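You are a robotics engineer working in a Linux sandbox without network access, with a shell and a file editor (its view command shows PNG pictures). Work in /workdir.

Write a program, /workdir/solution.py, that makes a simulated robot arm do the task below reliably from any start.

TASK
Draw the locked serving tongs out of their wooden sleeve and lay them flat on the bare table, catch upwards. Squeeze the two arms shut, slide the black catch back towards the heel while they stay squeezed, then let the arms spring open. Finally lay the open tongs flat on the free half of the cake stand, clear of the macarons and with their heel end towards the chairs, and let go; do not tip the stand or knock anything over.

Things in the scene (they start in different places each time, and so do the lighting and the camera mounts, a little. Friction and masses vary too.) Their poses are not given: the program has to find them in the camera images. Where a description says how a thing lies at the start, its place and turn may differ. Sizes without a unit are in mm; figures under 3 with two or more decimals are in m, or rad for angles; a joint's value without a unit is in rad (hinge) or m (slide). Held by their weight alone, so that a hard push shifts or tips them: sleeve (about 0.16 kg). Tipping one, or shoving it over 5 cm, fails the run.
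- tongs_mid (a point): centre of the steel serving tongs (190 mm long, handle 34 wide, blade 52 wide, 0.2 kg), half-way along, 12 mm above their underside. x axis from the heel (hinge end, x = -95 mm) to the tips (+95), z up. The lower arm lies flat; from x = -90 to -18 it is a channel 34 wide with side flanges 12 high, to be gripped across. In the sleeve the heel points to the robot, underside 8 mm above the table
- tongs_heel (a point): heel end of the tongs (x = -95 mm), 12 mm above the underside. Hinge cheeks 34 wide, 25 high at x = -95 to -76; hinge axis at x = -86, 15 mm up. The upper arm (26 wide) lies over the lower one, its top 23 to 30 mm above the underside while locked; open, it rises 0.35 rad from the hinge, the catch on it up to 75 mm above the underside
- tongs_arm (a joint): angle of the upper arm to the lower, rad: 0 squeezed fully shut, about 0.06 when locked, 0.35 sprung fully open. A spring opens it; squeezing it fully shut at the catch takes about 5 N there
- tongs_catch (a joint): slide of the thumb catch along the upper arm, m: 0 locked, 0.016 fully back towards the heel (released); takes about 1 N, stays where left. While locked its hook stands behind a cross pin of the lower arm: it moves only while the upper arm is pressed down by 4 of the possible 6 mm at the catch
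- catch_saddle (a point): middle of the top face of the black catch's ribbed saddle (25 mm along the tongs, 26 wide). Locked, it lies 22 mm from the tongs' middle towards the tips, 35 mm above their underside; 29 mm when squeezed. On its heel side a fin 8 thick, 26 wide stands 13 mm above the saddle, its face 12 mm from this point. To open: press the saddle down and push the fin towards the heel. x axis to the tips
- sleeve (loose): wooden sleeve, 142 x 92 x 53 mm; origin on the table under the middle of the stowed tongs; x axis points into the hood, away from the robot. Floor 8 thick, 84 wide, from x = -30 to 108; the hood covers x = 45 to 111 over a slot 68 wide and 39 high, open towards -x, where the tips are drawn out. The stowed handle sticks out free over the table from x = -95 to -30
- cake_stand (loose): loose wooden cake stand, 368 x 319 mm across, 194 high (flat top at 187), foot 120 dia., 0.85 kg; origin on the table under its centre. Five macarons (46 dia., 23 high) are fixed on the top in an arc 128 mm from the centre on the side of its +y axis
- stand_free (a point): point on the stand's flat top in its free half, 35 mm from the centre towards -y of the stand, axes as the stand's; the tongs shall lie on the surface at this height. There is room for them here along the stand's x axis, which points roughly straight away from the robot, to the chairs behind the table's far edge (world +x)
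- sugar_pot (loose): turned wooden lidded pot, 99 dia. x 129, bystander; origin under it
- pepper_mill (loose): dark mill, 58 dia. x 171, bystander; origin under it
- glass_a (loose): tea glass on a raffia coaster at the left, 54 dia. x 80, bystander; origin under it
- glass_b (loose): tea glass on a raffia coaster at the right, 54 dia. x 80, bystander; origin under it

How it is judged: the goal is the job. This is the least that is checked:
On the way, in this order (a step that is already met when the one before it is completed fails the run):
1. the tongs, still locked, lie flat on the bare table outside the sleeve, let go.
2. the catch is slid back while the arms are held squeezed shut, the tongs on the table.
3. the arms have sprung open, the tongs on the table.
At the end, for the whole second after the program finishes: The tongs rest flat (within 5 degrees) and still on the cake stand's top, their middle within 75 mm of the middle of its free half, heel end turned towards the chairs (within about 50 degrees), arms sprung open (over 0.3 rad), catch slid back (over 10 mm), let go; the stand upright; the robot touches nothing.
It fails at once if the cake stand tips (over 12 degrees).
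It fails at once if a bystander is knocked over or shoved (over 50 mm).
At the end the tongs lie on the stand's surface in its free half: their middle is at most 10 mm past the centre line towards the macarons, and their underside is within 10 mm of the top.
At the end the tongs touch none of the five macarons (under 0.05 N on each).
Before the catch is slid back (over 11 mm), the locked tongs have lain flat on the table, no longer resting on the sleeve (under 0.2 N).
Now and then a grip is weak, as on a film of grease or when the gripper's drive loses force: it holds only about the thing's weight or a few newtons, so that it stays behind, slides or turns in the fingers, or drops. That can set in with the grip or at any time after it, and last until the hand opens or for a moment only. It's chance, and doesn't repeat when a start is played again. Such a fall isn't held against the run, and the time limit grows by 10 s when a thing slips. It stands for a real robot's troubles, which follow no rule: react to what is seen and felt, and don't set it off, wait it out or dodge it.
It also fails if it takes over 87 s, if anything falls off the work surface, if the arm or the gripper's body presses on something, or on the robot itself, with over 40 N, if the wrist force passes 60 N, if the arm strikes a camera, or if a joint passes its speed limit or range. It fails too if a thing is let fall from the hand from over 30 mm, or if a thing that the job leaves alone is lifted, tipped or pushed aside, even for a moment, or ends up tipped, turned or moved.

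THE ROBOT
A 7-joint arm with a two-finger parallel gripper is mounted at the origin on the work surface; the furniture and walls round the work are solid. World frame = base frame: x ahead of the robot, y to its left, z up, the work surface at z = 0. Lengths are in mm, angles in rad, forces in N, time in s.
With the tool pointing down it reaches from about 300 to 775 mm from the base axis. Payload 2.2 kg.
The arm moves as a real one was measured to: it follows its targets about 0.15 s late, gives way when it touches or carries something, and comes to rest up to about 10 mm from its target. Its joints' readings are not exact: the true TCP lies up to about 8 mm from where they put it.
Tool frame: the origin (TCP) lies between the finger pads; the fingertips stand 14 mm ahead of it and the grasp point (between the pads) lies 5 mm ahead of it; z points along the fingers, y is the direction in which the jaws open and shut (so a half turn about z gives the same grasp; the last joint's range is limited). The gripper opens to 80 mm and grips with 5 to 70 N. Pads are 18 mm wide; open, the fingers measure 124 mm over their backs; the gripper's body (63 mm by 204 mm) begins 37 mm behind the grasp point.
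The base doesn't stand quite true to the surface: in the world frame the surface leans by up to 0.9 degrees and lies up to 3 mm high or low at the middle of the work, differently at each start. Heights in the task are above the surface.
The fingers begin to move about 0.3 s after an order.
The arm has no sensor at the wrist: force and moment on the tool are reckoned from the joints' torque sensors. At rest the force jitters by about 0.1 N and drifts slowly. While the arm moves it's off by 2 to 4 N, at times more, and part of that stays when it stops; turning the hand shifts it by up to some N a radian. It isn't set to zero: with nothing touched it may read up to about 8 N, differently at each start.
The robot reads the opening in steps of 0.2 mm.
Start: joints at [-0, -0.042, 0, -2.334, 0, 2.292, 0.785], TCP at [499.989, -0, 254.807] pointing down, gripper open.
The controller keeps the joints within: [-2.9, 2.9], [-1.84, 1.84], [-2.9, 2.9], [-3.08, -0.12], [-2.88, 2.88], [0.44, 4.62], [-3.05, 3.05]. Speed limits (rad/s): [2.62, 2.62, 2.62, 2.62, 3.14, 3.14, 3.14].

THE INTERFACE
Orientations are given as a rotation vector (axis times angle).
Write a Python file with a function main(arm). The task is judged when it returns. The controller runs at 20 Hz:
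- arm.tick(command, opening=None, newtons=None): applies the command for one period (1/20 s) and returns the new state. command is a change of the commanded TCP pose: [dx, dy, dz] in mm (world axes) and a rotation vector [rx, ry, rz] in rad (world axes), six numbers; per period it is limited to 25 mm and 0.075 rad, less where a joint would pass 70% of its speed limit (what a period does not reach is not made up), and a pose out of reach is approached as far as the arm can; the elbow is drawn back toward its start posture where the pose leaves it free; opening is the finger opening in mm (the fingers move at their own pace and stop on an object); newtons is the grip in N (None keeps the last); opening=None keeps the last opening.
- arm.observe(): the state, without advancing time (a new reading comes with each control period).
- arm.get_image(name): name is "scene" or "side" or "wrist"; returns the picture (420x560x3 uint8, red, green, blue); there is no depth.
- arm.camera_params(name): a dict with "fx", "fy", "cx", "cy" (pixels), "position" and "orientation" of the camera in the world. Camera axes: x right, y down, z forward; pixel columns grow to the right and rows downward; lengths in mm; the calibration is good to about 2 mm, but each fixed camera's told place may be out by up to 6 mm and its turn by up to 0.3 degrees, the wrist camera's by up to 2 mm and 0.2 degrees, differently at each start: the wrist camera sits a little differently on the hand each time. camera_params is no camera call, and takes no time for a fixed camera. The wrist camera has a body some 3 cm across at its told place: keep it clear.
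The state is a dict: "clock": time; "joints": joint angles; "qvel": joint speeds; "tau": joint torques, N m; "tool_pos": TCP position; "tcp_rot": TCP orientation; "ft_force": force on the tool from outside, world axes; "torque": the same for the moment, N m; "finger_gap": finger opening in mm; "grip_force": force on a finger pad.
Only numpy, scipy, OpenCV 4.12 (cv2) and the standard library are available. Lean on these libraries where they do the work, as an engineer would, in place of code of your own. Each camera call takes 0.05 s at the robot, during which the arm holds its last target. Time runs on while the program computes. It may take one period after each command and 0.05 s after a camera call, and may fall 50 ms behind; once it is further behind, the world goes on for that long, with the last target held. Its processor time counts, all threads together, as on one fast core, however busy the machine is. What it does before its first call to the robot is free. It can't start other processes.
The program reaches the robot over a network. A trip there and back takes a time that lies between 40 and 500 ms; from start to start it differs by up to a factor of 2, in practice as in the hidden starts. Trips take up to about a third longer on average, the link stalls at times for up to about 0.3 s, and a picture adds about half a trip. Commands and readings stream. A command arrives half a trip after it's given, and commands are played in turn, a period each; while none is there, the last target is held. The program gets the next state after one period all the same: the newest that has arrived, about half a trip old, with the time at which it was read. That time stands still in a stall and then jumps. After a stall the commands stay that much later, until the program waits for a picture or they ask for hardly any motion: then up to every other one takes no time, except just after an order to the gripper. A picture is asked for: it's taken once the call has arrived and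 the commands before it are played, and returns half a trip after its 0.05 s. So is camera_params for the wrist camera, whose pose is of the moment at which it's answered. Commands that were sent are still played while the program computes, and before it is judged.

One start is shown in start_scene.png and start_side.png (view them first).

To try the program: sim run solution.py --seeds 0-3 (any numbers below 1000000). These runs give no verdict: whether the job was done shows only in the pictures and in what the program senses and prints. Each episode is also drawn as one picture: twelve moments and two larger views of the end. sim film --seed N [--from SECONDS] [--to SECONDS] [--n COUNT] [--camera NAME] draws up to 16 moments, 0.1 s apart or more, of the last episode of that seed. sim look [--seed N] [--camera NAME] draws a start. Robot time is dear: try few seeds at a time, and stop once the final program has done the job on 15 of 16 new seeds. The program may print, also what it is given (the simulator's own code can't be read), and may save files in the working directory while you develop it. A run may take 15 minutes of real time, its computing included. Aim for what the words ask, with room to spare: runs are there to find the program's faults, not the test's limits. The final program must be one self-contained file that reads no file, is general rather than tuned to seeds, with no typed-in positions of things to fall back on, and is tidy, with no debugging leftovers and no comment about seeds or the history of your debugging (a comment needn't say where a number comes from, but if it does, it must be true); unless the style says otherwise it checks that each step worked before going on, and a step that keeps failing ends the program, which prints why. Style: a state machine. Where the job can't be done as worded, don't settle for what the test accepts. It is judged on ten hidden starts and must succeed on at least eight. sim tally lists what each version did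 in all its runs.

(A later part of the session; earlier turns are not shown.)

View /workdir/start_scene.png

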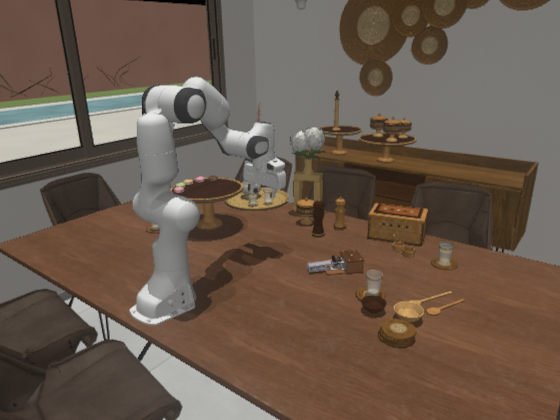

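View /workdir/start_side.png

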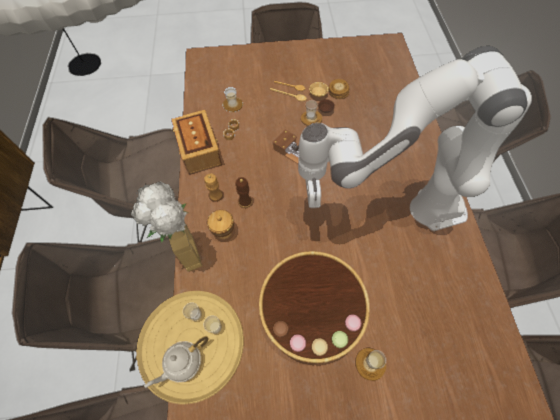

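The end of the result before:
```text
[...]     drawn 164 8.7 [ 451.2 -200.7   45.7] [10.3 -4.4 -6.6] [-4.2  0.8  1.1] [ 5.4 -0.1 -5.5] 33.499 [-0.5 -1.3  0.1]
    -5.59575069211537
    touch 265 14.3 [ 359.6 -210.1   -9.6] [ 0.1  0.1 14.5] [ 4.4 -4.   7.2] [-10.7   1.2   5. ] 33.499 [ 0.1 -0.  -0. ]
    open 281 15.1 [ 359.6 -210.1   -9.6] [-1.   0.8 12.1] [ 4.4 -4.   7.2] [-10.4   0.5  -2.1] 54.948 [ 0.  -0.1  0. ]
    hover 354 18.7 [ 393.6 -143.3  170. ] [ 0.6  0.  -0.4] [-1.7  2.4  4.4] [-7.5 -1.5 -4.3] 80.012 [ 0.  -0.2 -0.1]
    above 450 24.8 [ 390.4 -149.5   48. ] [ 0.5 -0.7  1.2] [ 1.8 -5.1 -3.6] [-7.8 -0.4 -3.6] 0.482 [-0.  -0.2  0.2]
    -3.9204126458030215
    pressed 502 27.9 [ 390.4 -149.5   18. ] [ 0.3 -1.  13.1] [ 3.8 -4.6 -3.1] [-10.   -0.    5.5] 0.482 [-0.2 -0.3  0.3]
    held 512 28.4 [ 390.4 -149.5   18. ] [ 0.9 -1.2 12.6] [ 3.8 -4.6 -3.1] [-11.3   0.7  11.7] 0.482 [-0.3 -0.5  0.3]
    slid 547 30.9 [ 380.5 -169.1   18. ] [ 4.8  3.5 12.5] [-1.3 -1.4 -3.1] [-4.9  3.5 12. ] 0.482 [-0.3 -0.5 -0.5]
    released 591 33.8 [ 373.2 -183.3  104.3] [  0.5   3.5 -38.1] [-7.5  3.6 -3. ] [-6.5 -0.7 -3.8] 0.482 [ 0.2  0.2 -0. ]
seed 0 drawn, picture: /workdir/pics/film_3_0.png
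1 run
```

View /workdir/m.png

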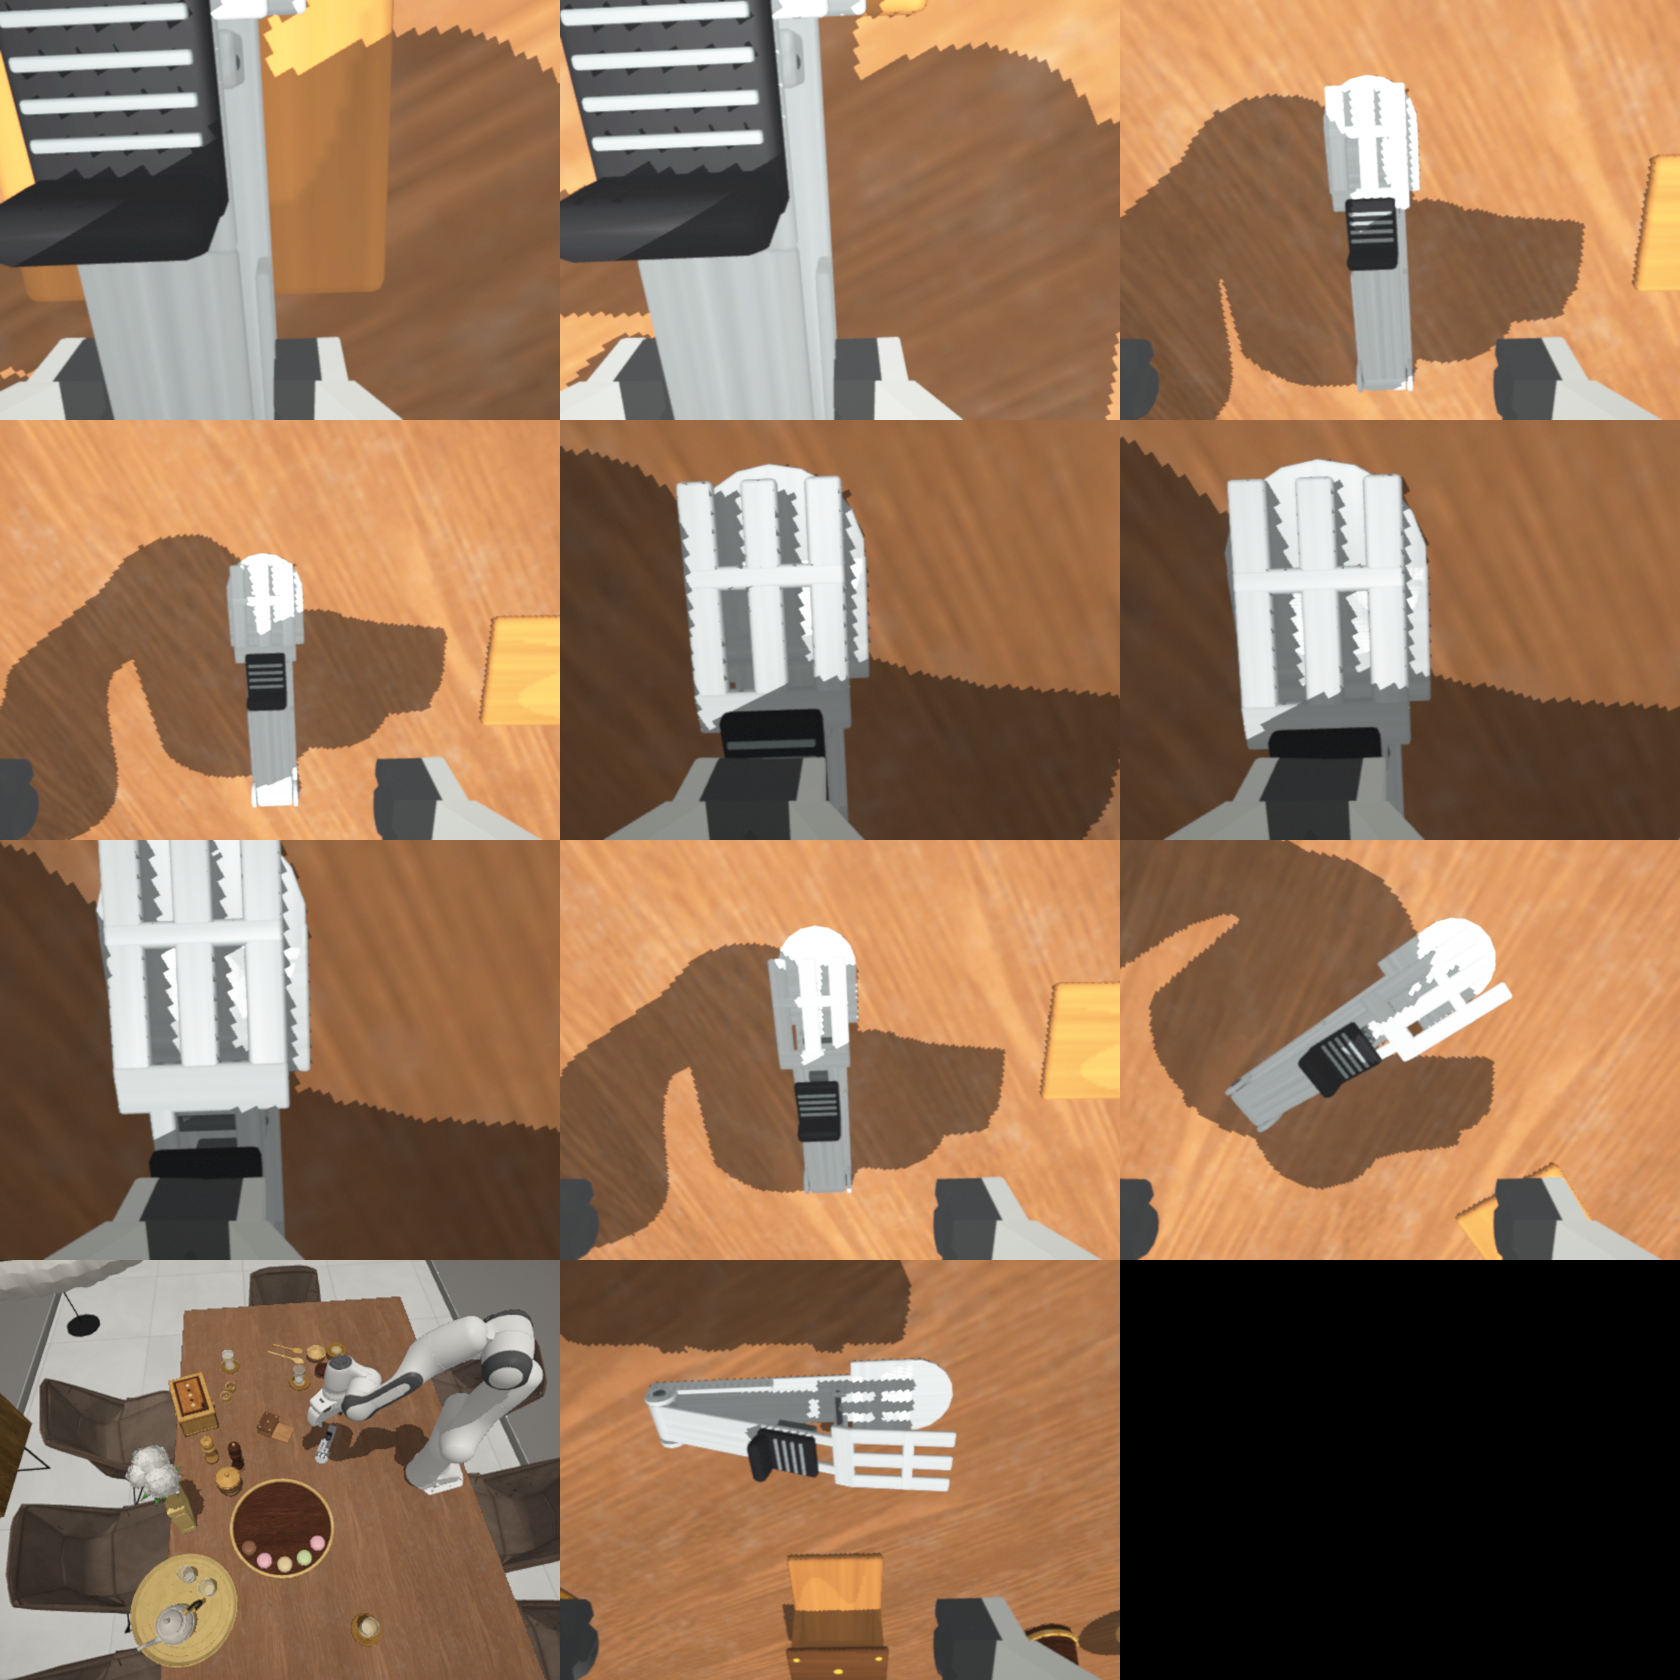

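```bash
cd /workdir; cat > plot.py <<'E'
import numpy as np,cv2
def plot(rows,t,fn,W=1800,H=190):
    im=np.full((H*len(rows),W,3),255,np.uint8);cols=[(0,0,255),(0,150,0),(255,0,0),(0,0,0)]
    X=(t-t[0])/(t[-1]-t[0])*(W-60)+50
    for k,(n,Y,lo,hi) in enumerate(rows):
        Y=np.array(Y).reshape(len(t),-1)
        for v in np.linspace(lo,hi,5):
            y=int(k*H+H-10-(v-lo)/(hi-lo)*(H-20));cv2.line(im,(50,y),(W,y),(215,215,215));cv2.putText(im,'%g'%v,(0,y+4),0,.4,(0,0,0))
        for tt in range(int(t[0])+1,int(t[-1])+1,2):
            x=int((tt-t[0])/(t[-1]-t[0])*(W-60)+50);cv2.line(im,(x,k*H),(x,k*H+H),(230,230,230));cv2.putText(im,str(tt),(x,k*H+H-12),0,.4,(0,0,0))
        for j in range(Y.shape[1]):
            cv2.polylines(im,[np.c_[X,k*H+H-10-(np.clip(Y[:,j],lo,hi)-lo)/(hi-lo)*(H-20)].astype(np.int32)],0,cols[j],1,cv2.LINE_AA)
        cv2.putText(im,n,(60,k*H+25),0,.6,(0,0,0))
    cv2.imwrite(fn,im)
def plotlog(log,a=0,b=999):
    log=[l for l in log if a<=l[3]['clock']<=b]
    t=np.array([l[3]['clock'] for l in log]);ref=np.array([l[0] for l in log]);tip=np.array([l[2] for l in log])
    d=8;err=tip-np.r_[ref[:1].repeat(d,0),ref[:-d]]
    plot([('z ref,tip',np.c_[ref[:,2],tip[:,2]],-10,70),('z',np.c_[ref[:,2],tip[:,2]],170,250),('err',err,-10,10),('bias',[l[1][:3] for l in log],-12,12),('F',[l[3]['ft_force'] for l in log],-20,20),('T',[l[3]['torque'] for l in log],-1,1),('gap,grip',[[l[3]['finger_gap'],l[3]['grip_force']] for l in log],0,80)],t,'m.png')
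E
python3 -c "
import pickle,plot
o,log=pickle.load(open('d/p3.pkl','rb'));plot.plotlog(log,0,36)"
cat > vision.py <<'E'

class View:
    """A picture with its camera."""

    def __init__(self, image, params, position, rotation):
        self.image = image
        self.focal = np.array([params["fx"], params["fy"]])
        self.centre = np.array([params["cx"], params["cy"]])
        self.position = np.asarray(position, float)
        self.axes = rotation.as_matrix()

    def project(self, points):
        local = (points - self.position) @ self.axes
        return local[..., :2] / np.maximum(local[..., 2:], 5.0) * self.focal + self.centre

    def on_plane(self, pixels, height):
        rays = np.c_[(pixels - self.centre) / self.focal, np.ones(len(pixels))] @ self.axes.T
        return self.position + rays * ((height - self.position[2]) / rays[:, 2:])
E
cat > an2.py <<'E'
import pickle
exec(open('motion.py').read());exec(open('vision.py').read())
from scipy.optimize import least_squares
np.set_printoptions(precision=1,suppress=True)
o,log=pickle.load(open('d/p3.pkl','rb'))
cv2.imwrite('m2.png',np.vstack([cv2.resize(o[10][1][80:260,60:420,::-1],None,fx=5,fy=5,interpolation=cv2.INTER_CUBIC),cv2.resize(o[8][1][60:300,80:440,::-1],None,fx=5,fy=5,interpolation=cv2.INTER_CUBIC)]))
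E
python3 an2.py
```

View /workdir/m.png

View /workdir/m2.png

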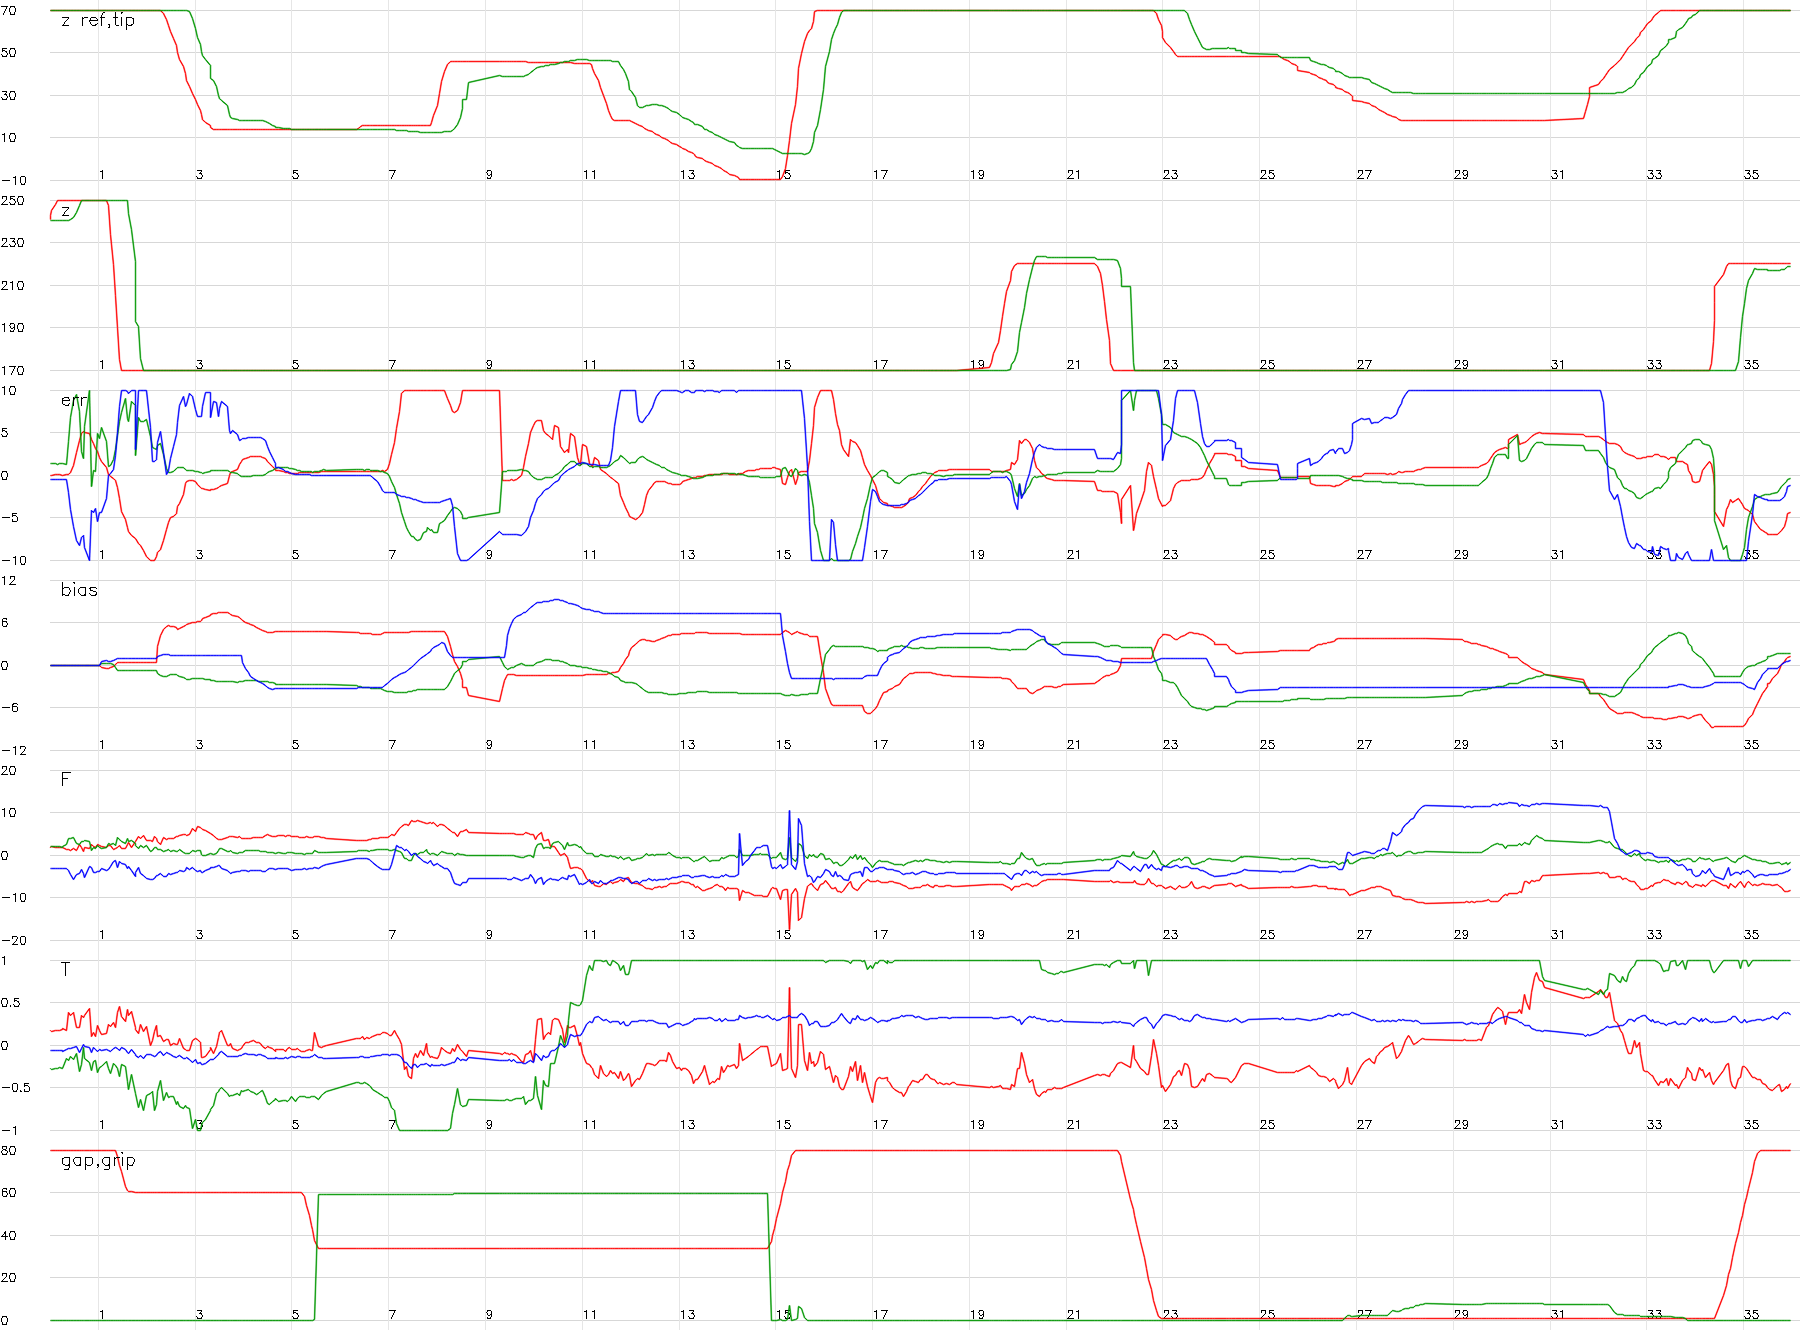

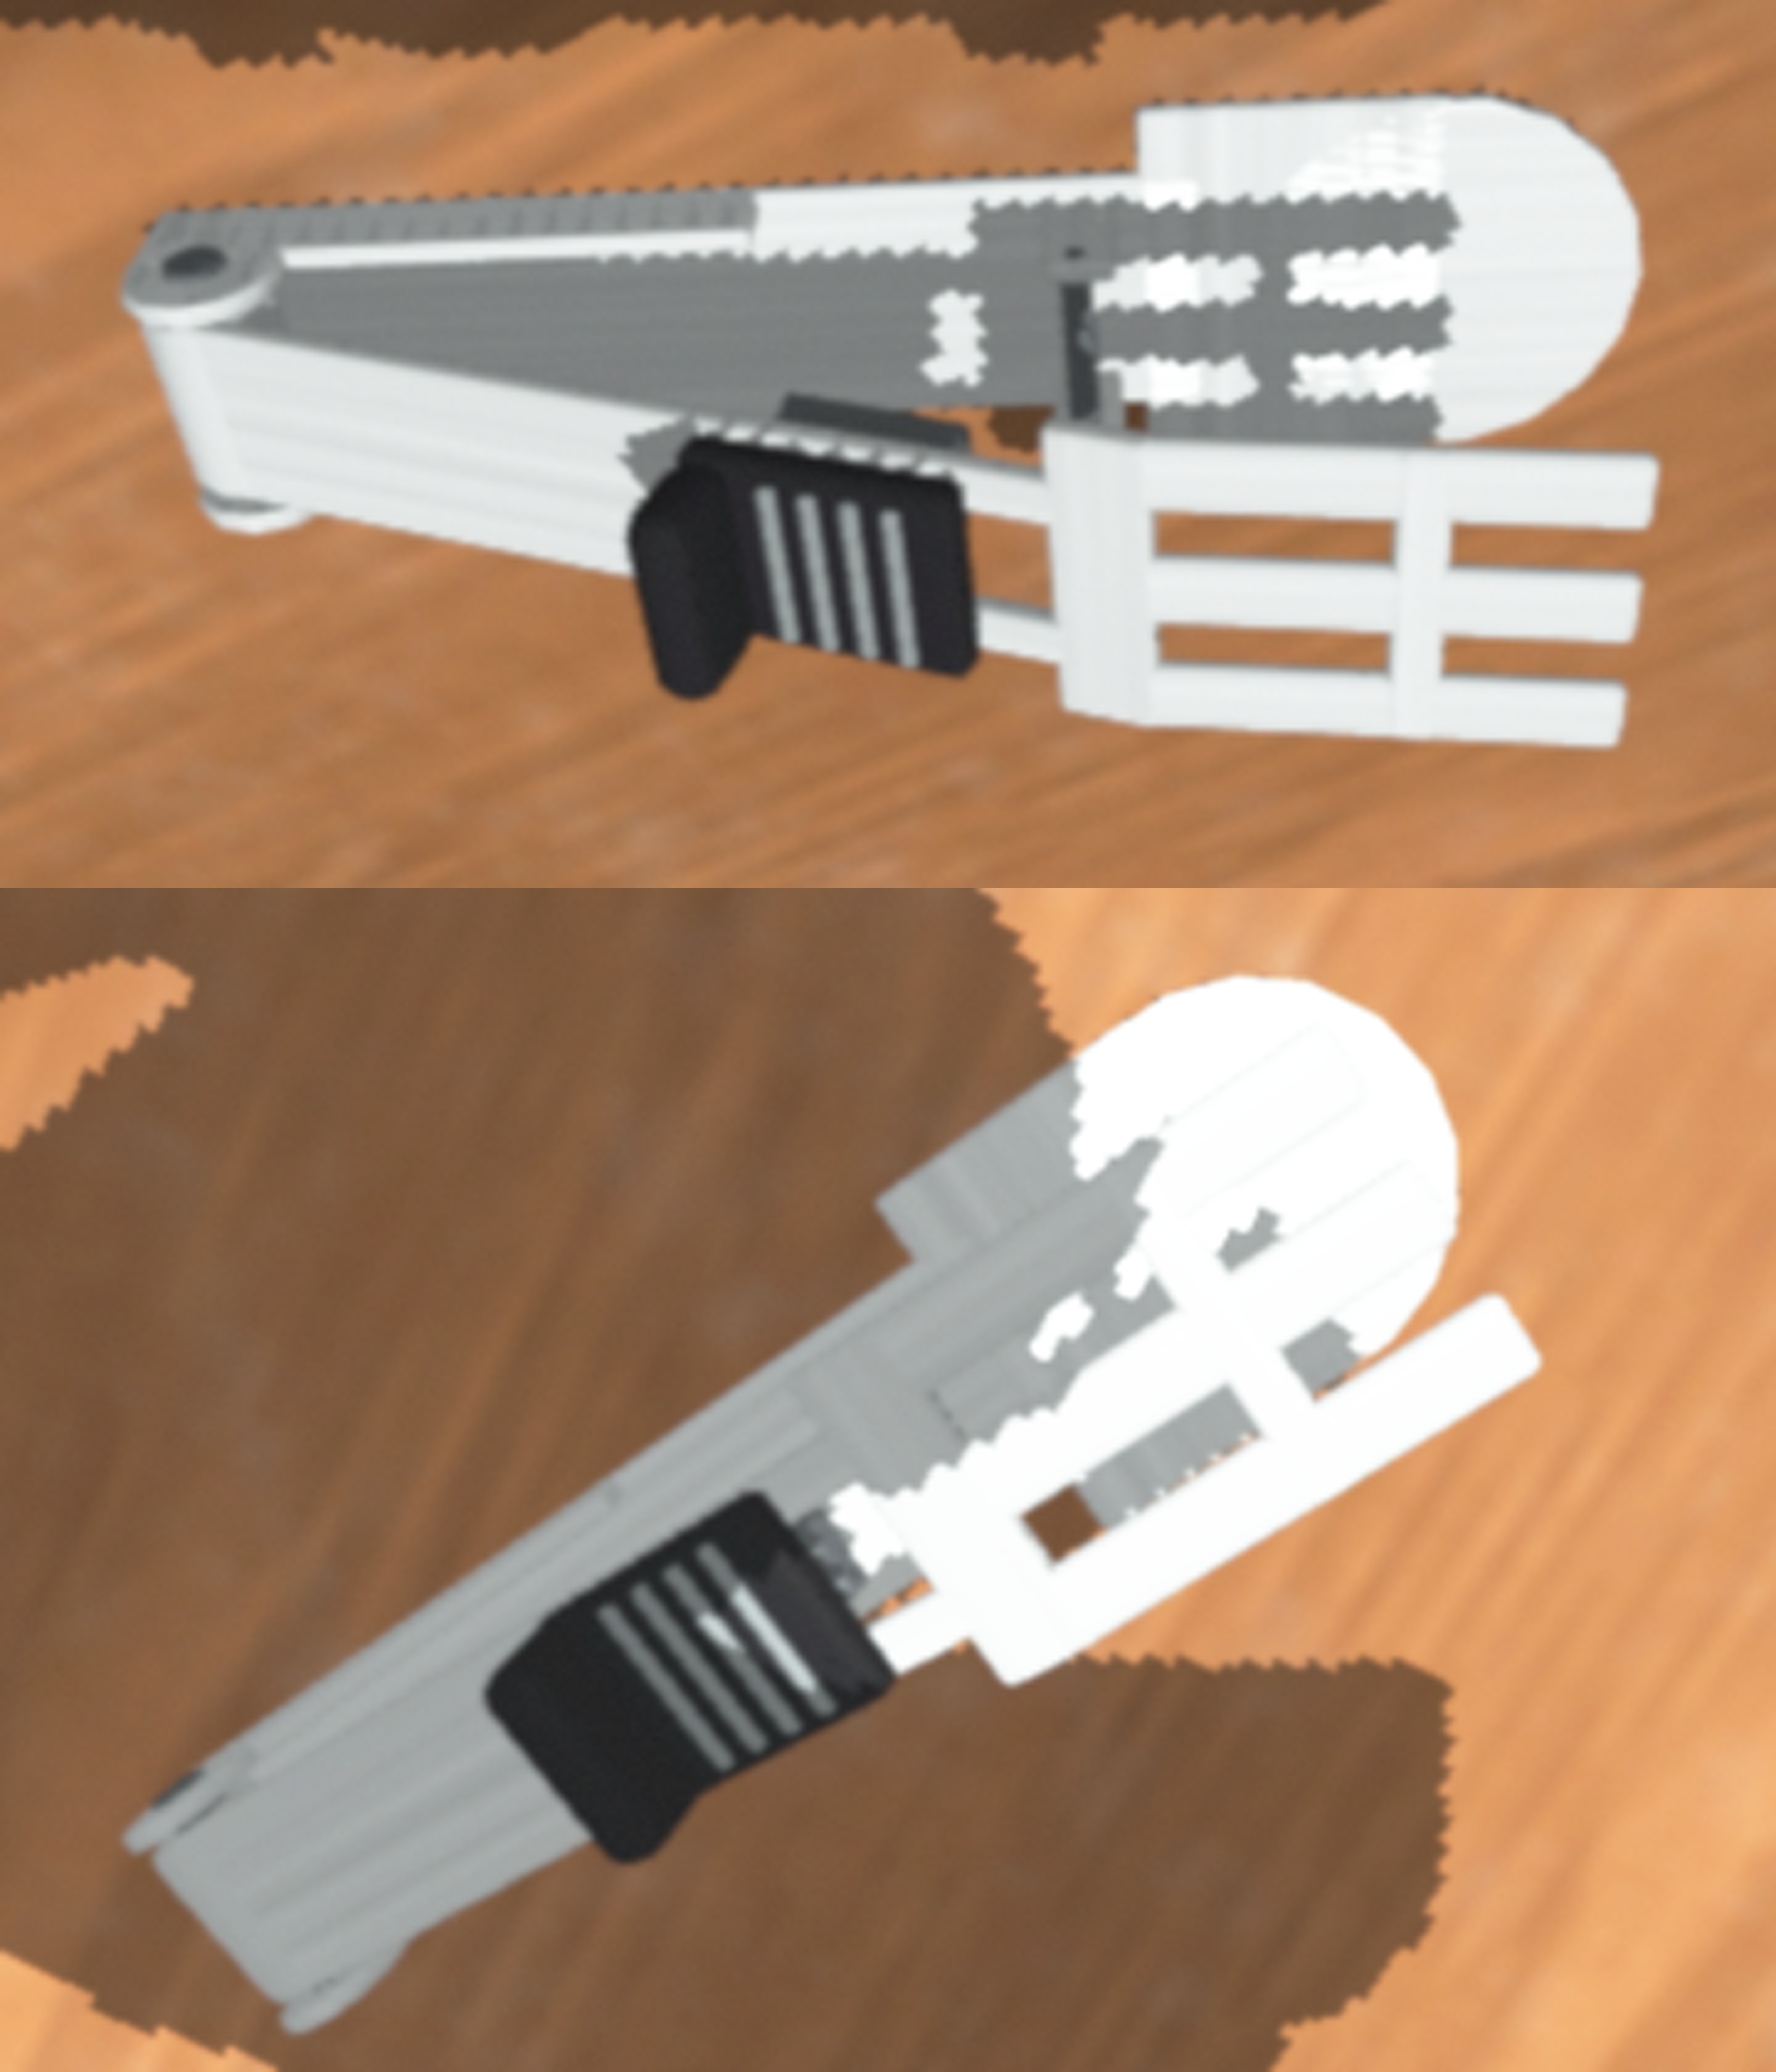

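```bash
cd /workdir; cat > an3.py <<'E'
import pickle,plot
exec(open('motion.py').read())
np.set_printoptions(precision=4,suppress=True,linewidth=160)
DH=[(0,333,0),(0,0,-1),(0,316,1),(82.5,0,1),(-82.5,384,-1),(0,0,1),(88,0,1)]
def fk(q,L=210.4):
    T=np.eye(4);o=[];z=[]
    for (a,d,al),t in zip(DH,q):
        c,s=np.cos(t),np.sin(t);ca,sa=(1,0) if al==0 else (0,al)
        T=T@np.array([[c,-s,0,a],[s*ca,c*ca,-sa,-sa*d],[s*sa,c*sa,ca,ca*d],[0,0,0,1]]);o.append(T[:3,3]);z.append(T[:3,2])
    p=T[:3,3]+T[:3,2]*L;z=np.array(z)
    return p,Rotation.from_matrix(T[:3,:3])*Rotation.from_euler('z',-np.pi/4),np.r_[np.cross(z,p-np.array(o)).T,z.T]
o,log=pickle.load(open('d/p2.pkl','rb'))
s=log[100][2];p,r,J=fk(s['joints']);print(p-s['tool_pos'],(r*Rotation.from_rotvec(s['tcp_rot']).inv()).as_rotvec())
q0=np.array([0,-.042,0,-2.334,0,2.292,.785]);q=q0.copy();Q=[]
for c,rv,s in log:
    for i in range(3):
        p,r,J=fk(q);e=np.r_[c-p,(Rotation.from_rotvec(rv)*r.inv()).as_rotvec()];Jp=np.linalg.pinv(J)
        q=q+Jp@e+(np.eye(7)-Jp@J)@(q0-q)*.03
    Q.append(q)
Q=np.array(Q);M=np.array([l[2]['joints'] for l in log]);V=np.array([l[2]['qvel'] for l in log]);t=np.arange(len(log))*.05
E=np.r_[Q[:1].repeat(8,0),Q[:-8]]-M
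plot.plot([(f'j{j+1} err, vel',np.c_[E[:,j]*1000,np.tanh(V[:,j]/.02)*10],-20,20) for j in range(7)],t,'m.png')
for i in (39,79,109,139,169,350,422):print(i,E[i]*1000,M[i])
E
python3 an3.py
```

View /workdir/m.png

```text
[-0.0986  0.0883 -4.7982] [ 0. -0.  0.]
39 [ 50.3958  -1.9795 -51.482   21.3683   8.379  -37.6165 -13.7292] [-0.192  -0.1765 -0.189  -2.133   0.0777  2.2529  0.3727]
79 [ 47.7268   2.4812 -52.6888  16.4482  22.0261 -14.1423  -1.4415] [-0.3008  0.406  -0.1368 -1.964   0.083   2.3609  0.7709]
109 [ 76.4186  -4.3096 -76.8054  -5.0529  47.6886  14.6477 -25.3525] [-0.351   0.4594 -0.0754 -2.089   0.0706  2.5267  0.7865]
139 [ 162.2269  -25.8815 -160.3503  -16.4713   19.9595   14.2566  -41.6067] [-0.3118  0.1198  0.0841 -2.5799 -0.0036  2.6757  0.5868]
169 [ 91.8193  -4.549  -77.1549   2.4882  60.5116  10.2225 -51.4084] [-0.2836  0.3418  0.0484 -2.5677 -0.0204  2.892   0.5789]
350 [ 15.0513   4.4437 -13.6622   5.7107  20.0294  16.0029 -21.7149] [-0.2438  0.4103  0.0138 -2.5506 -0.0204  2.9436  0.5789]
422 [ 11.6211 -30.5348 -10.9162 -11.7597  15.3702 -11.6595 -18.2728] [-0.2438  0.4157  0.0136 -2.5415 -0.0204  2.9501  0.5789]
```

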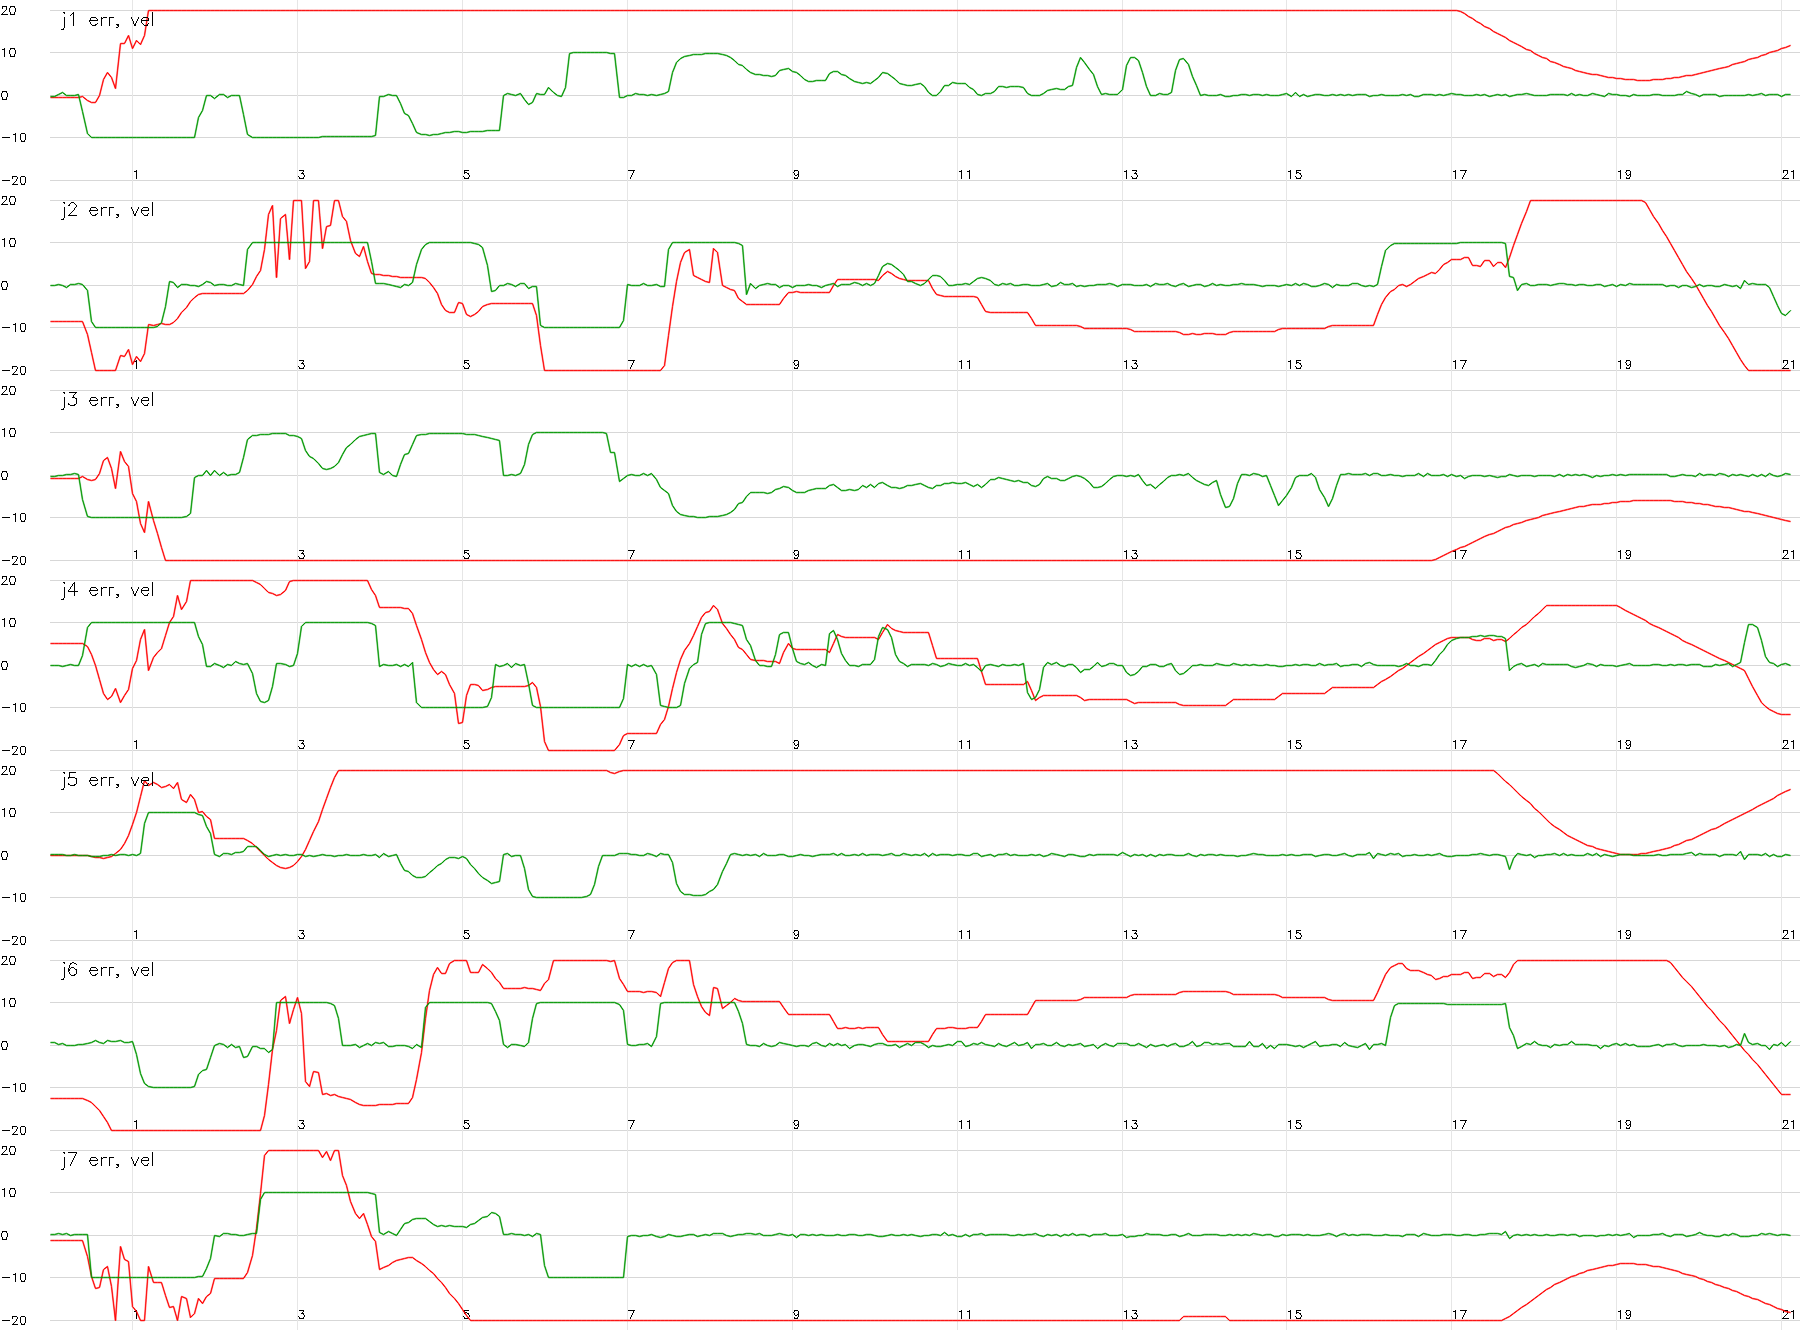

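```bash
cd /workdir; cat > an4.py <<'E'
exec(open('an3.py').read().split('o,log=')[0])
from scipy.optimize import least_squares
o,log=pickle.load(open('d/p2.pkl','rb'))
q0=np.array([0,-.042,0,-2.334,0,2.292,.785])
M=np.array([l[2]['joints'] for l in log]);V=np.array([l[2]['qvel'] for l in log]);t=np.arange(len(log))*.05
def ik(g,w):
  q=q0.copy();Q=[]
  for c,rv,s in log:
    for i in range(2):
        p,r,J=fk(q,205.6);e=np.r_[c-p,(Rotation.from_rotvec(rv)*r.inv()).as_rotvec()];Jp=np.linalg.pinv(J)
        q=q+Jp@e+(np.eye(7)-Jp@J)@((q0-q)*w)*g*(i==0)
    Q.append(q)
  return np.array(Q)
def play(Q,c):
    y=Q[0].copy();Y=[]
    for q in Q: y=np.clip(y,q-c,q+c);Y.append(y)
    return np.array(Y)
idx=np.r_[39,79,109,139,np.arange(169,314,12),330:350:3,422]
for w in (np.ones(7),np.eye(7)[2],np.r_[np.ones(6),0]):
 for g in (.01,.02,.03,.05,.08):
  Q=ik(g,w);Q=np.r_[Q[:1].repeat(8,0),Q[:-8]]
  r=least_squares(lambda c:(play(Q,c*1e-3)-M)[idx].ravel()*1e3,np.ones(7)*8,loss='soft_l1');print(w[:3],w[6],g,r.cost,r.x.round(1),np.abs(r.fun.reshape(-1,7)).mean(0).round(1))
E
python3 an4.py
```

```text
[1. 1. 1.] 1.0 0.01 3929.6440454603135 [-44.7  15.5   0.    7.6 -49.   24.    4.5] [31.9  2.5 58.3  3.3 16.6  4.2 46.4]
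[1. 1. 1.] 1.0 0.02 3177.5199207053265 [-32.5  15.2   0.    7.5 -33.5  23.9   6. ] [28.4  2.6 47.1  3.2 13.1  4.  34.6]
[1. 1. 1.] 1.0 0.03 2929.4536380075842 [-31.   15.1  -0.    7.5 -32.3  23.9  10.8] [25.6  2.6 43.3  3.2 10.4  4.  33.9]
[1. 1. 1.] 1.0 0.05 2579.445852240077 [-30.2  15.   -0.    7.5 -30.6  24.3   0. ] [23.1  2.7 40.2  3.1  8.1  3.8 27.7]
[1. 1. 1.] 1.0 0.08 2503.5055068326274 [-25.8  15.    0.    7.4 -25.2  24.4   3.1] [22.8  2.8 38.5  3.1  8.3  3.8 26.7]
[0. 0. 1.] 0.0 0.01 3372.63953978103 [-42.6  15.1  -0.    7.4  14.5  24.2  39.5] [20.2  2.8 50.7  3.2 43.9  3.8 16.2]
[0. 0. 1.] 0.0 0.02 1070.9250219054543 [ 24.5  15.    3.3   7.4 -15.1  24.7  20.3] [11.9  3.  21.5  3.1  2.   3.8  2. ]
[0. 0. 1.] 0.0 0.03 505.25518734189467 [13.7 15.1  8.2  7.4 10.2 24.6 14.6] [4.5 3.1 7.4 3.1 1.  3.8 1.1]
[0. 0. 1.] 0.0 0.05 694.5216828639378 [14.1 15.1 10.6  7.5  9.2 24.6 12. ] [3.8 3.3 6.3 3.1 8.5 3.9 3.8]
[0. 0. 1.] 0.0 0.08 859.5170751328783 [22.1 15.  15.6  7.5 15.1 24.7 14.9] [ 7.2  3.4 10.2  3.1  5.4  3.9  6.2]
[1. 1. 1.] 0.0 0.01 5118.670691857547 [-96.1  16.    0.    7.4  34.5  23.   91.5] [19.7  2.7 86.2  3.9 77.   3.9 17. ]
[1. 1. 1.] 0.0 0.02 4904.828499032392 [-98.1  15.9   1.4   7.5  36.2  23.1  90.1] [17.5  2.8 82.9  3.8 73.6  3.7 17.6]
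[1. 1. 1.] 0.0 0.03 4874.784133657906 [-96.1  15.9   1.7   7.4  37.7  23.1  91.4] [18.1  2.9 82.4  3.8 72.6  3.7 17.1]
[1. 1. 1.] 0.0 0.05 4894.505329725984 [-93.   16.    0.    7.4  38.3  23.2  92.4] [20.5  3.  82.2  3.8 72.3  3.8 16. ]
[1. 1. 1.] 0.0 0.08 4950.783197358588 [-89.   16.   -0.    7.6  37.8  23.2  93.7] [22.9  3.  81.9  3.8 73.2  3.8 15. ]
```

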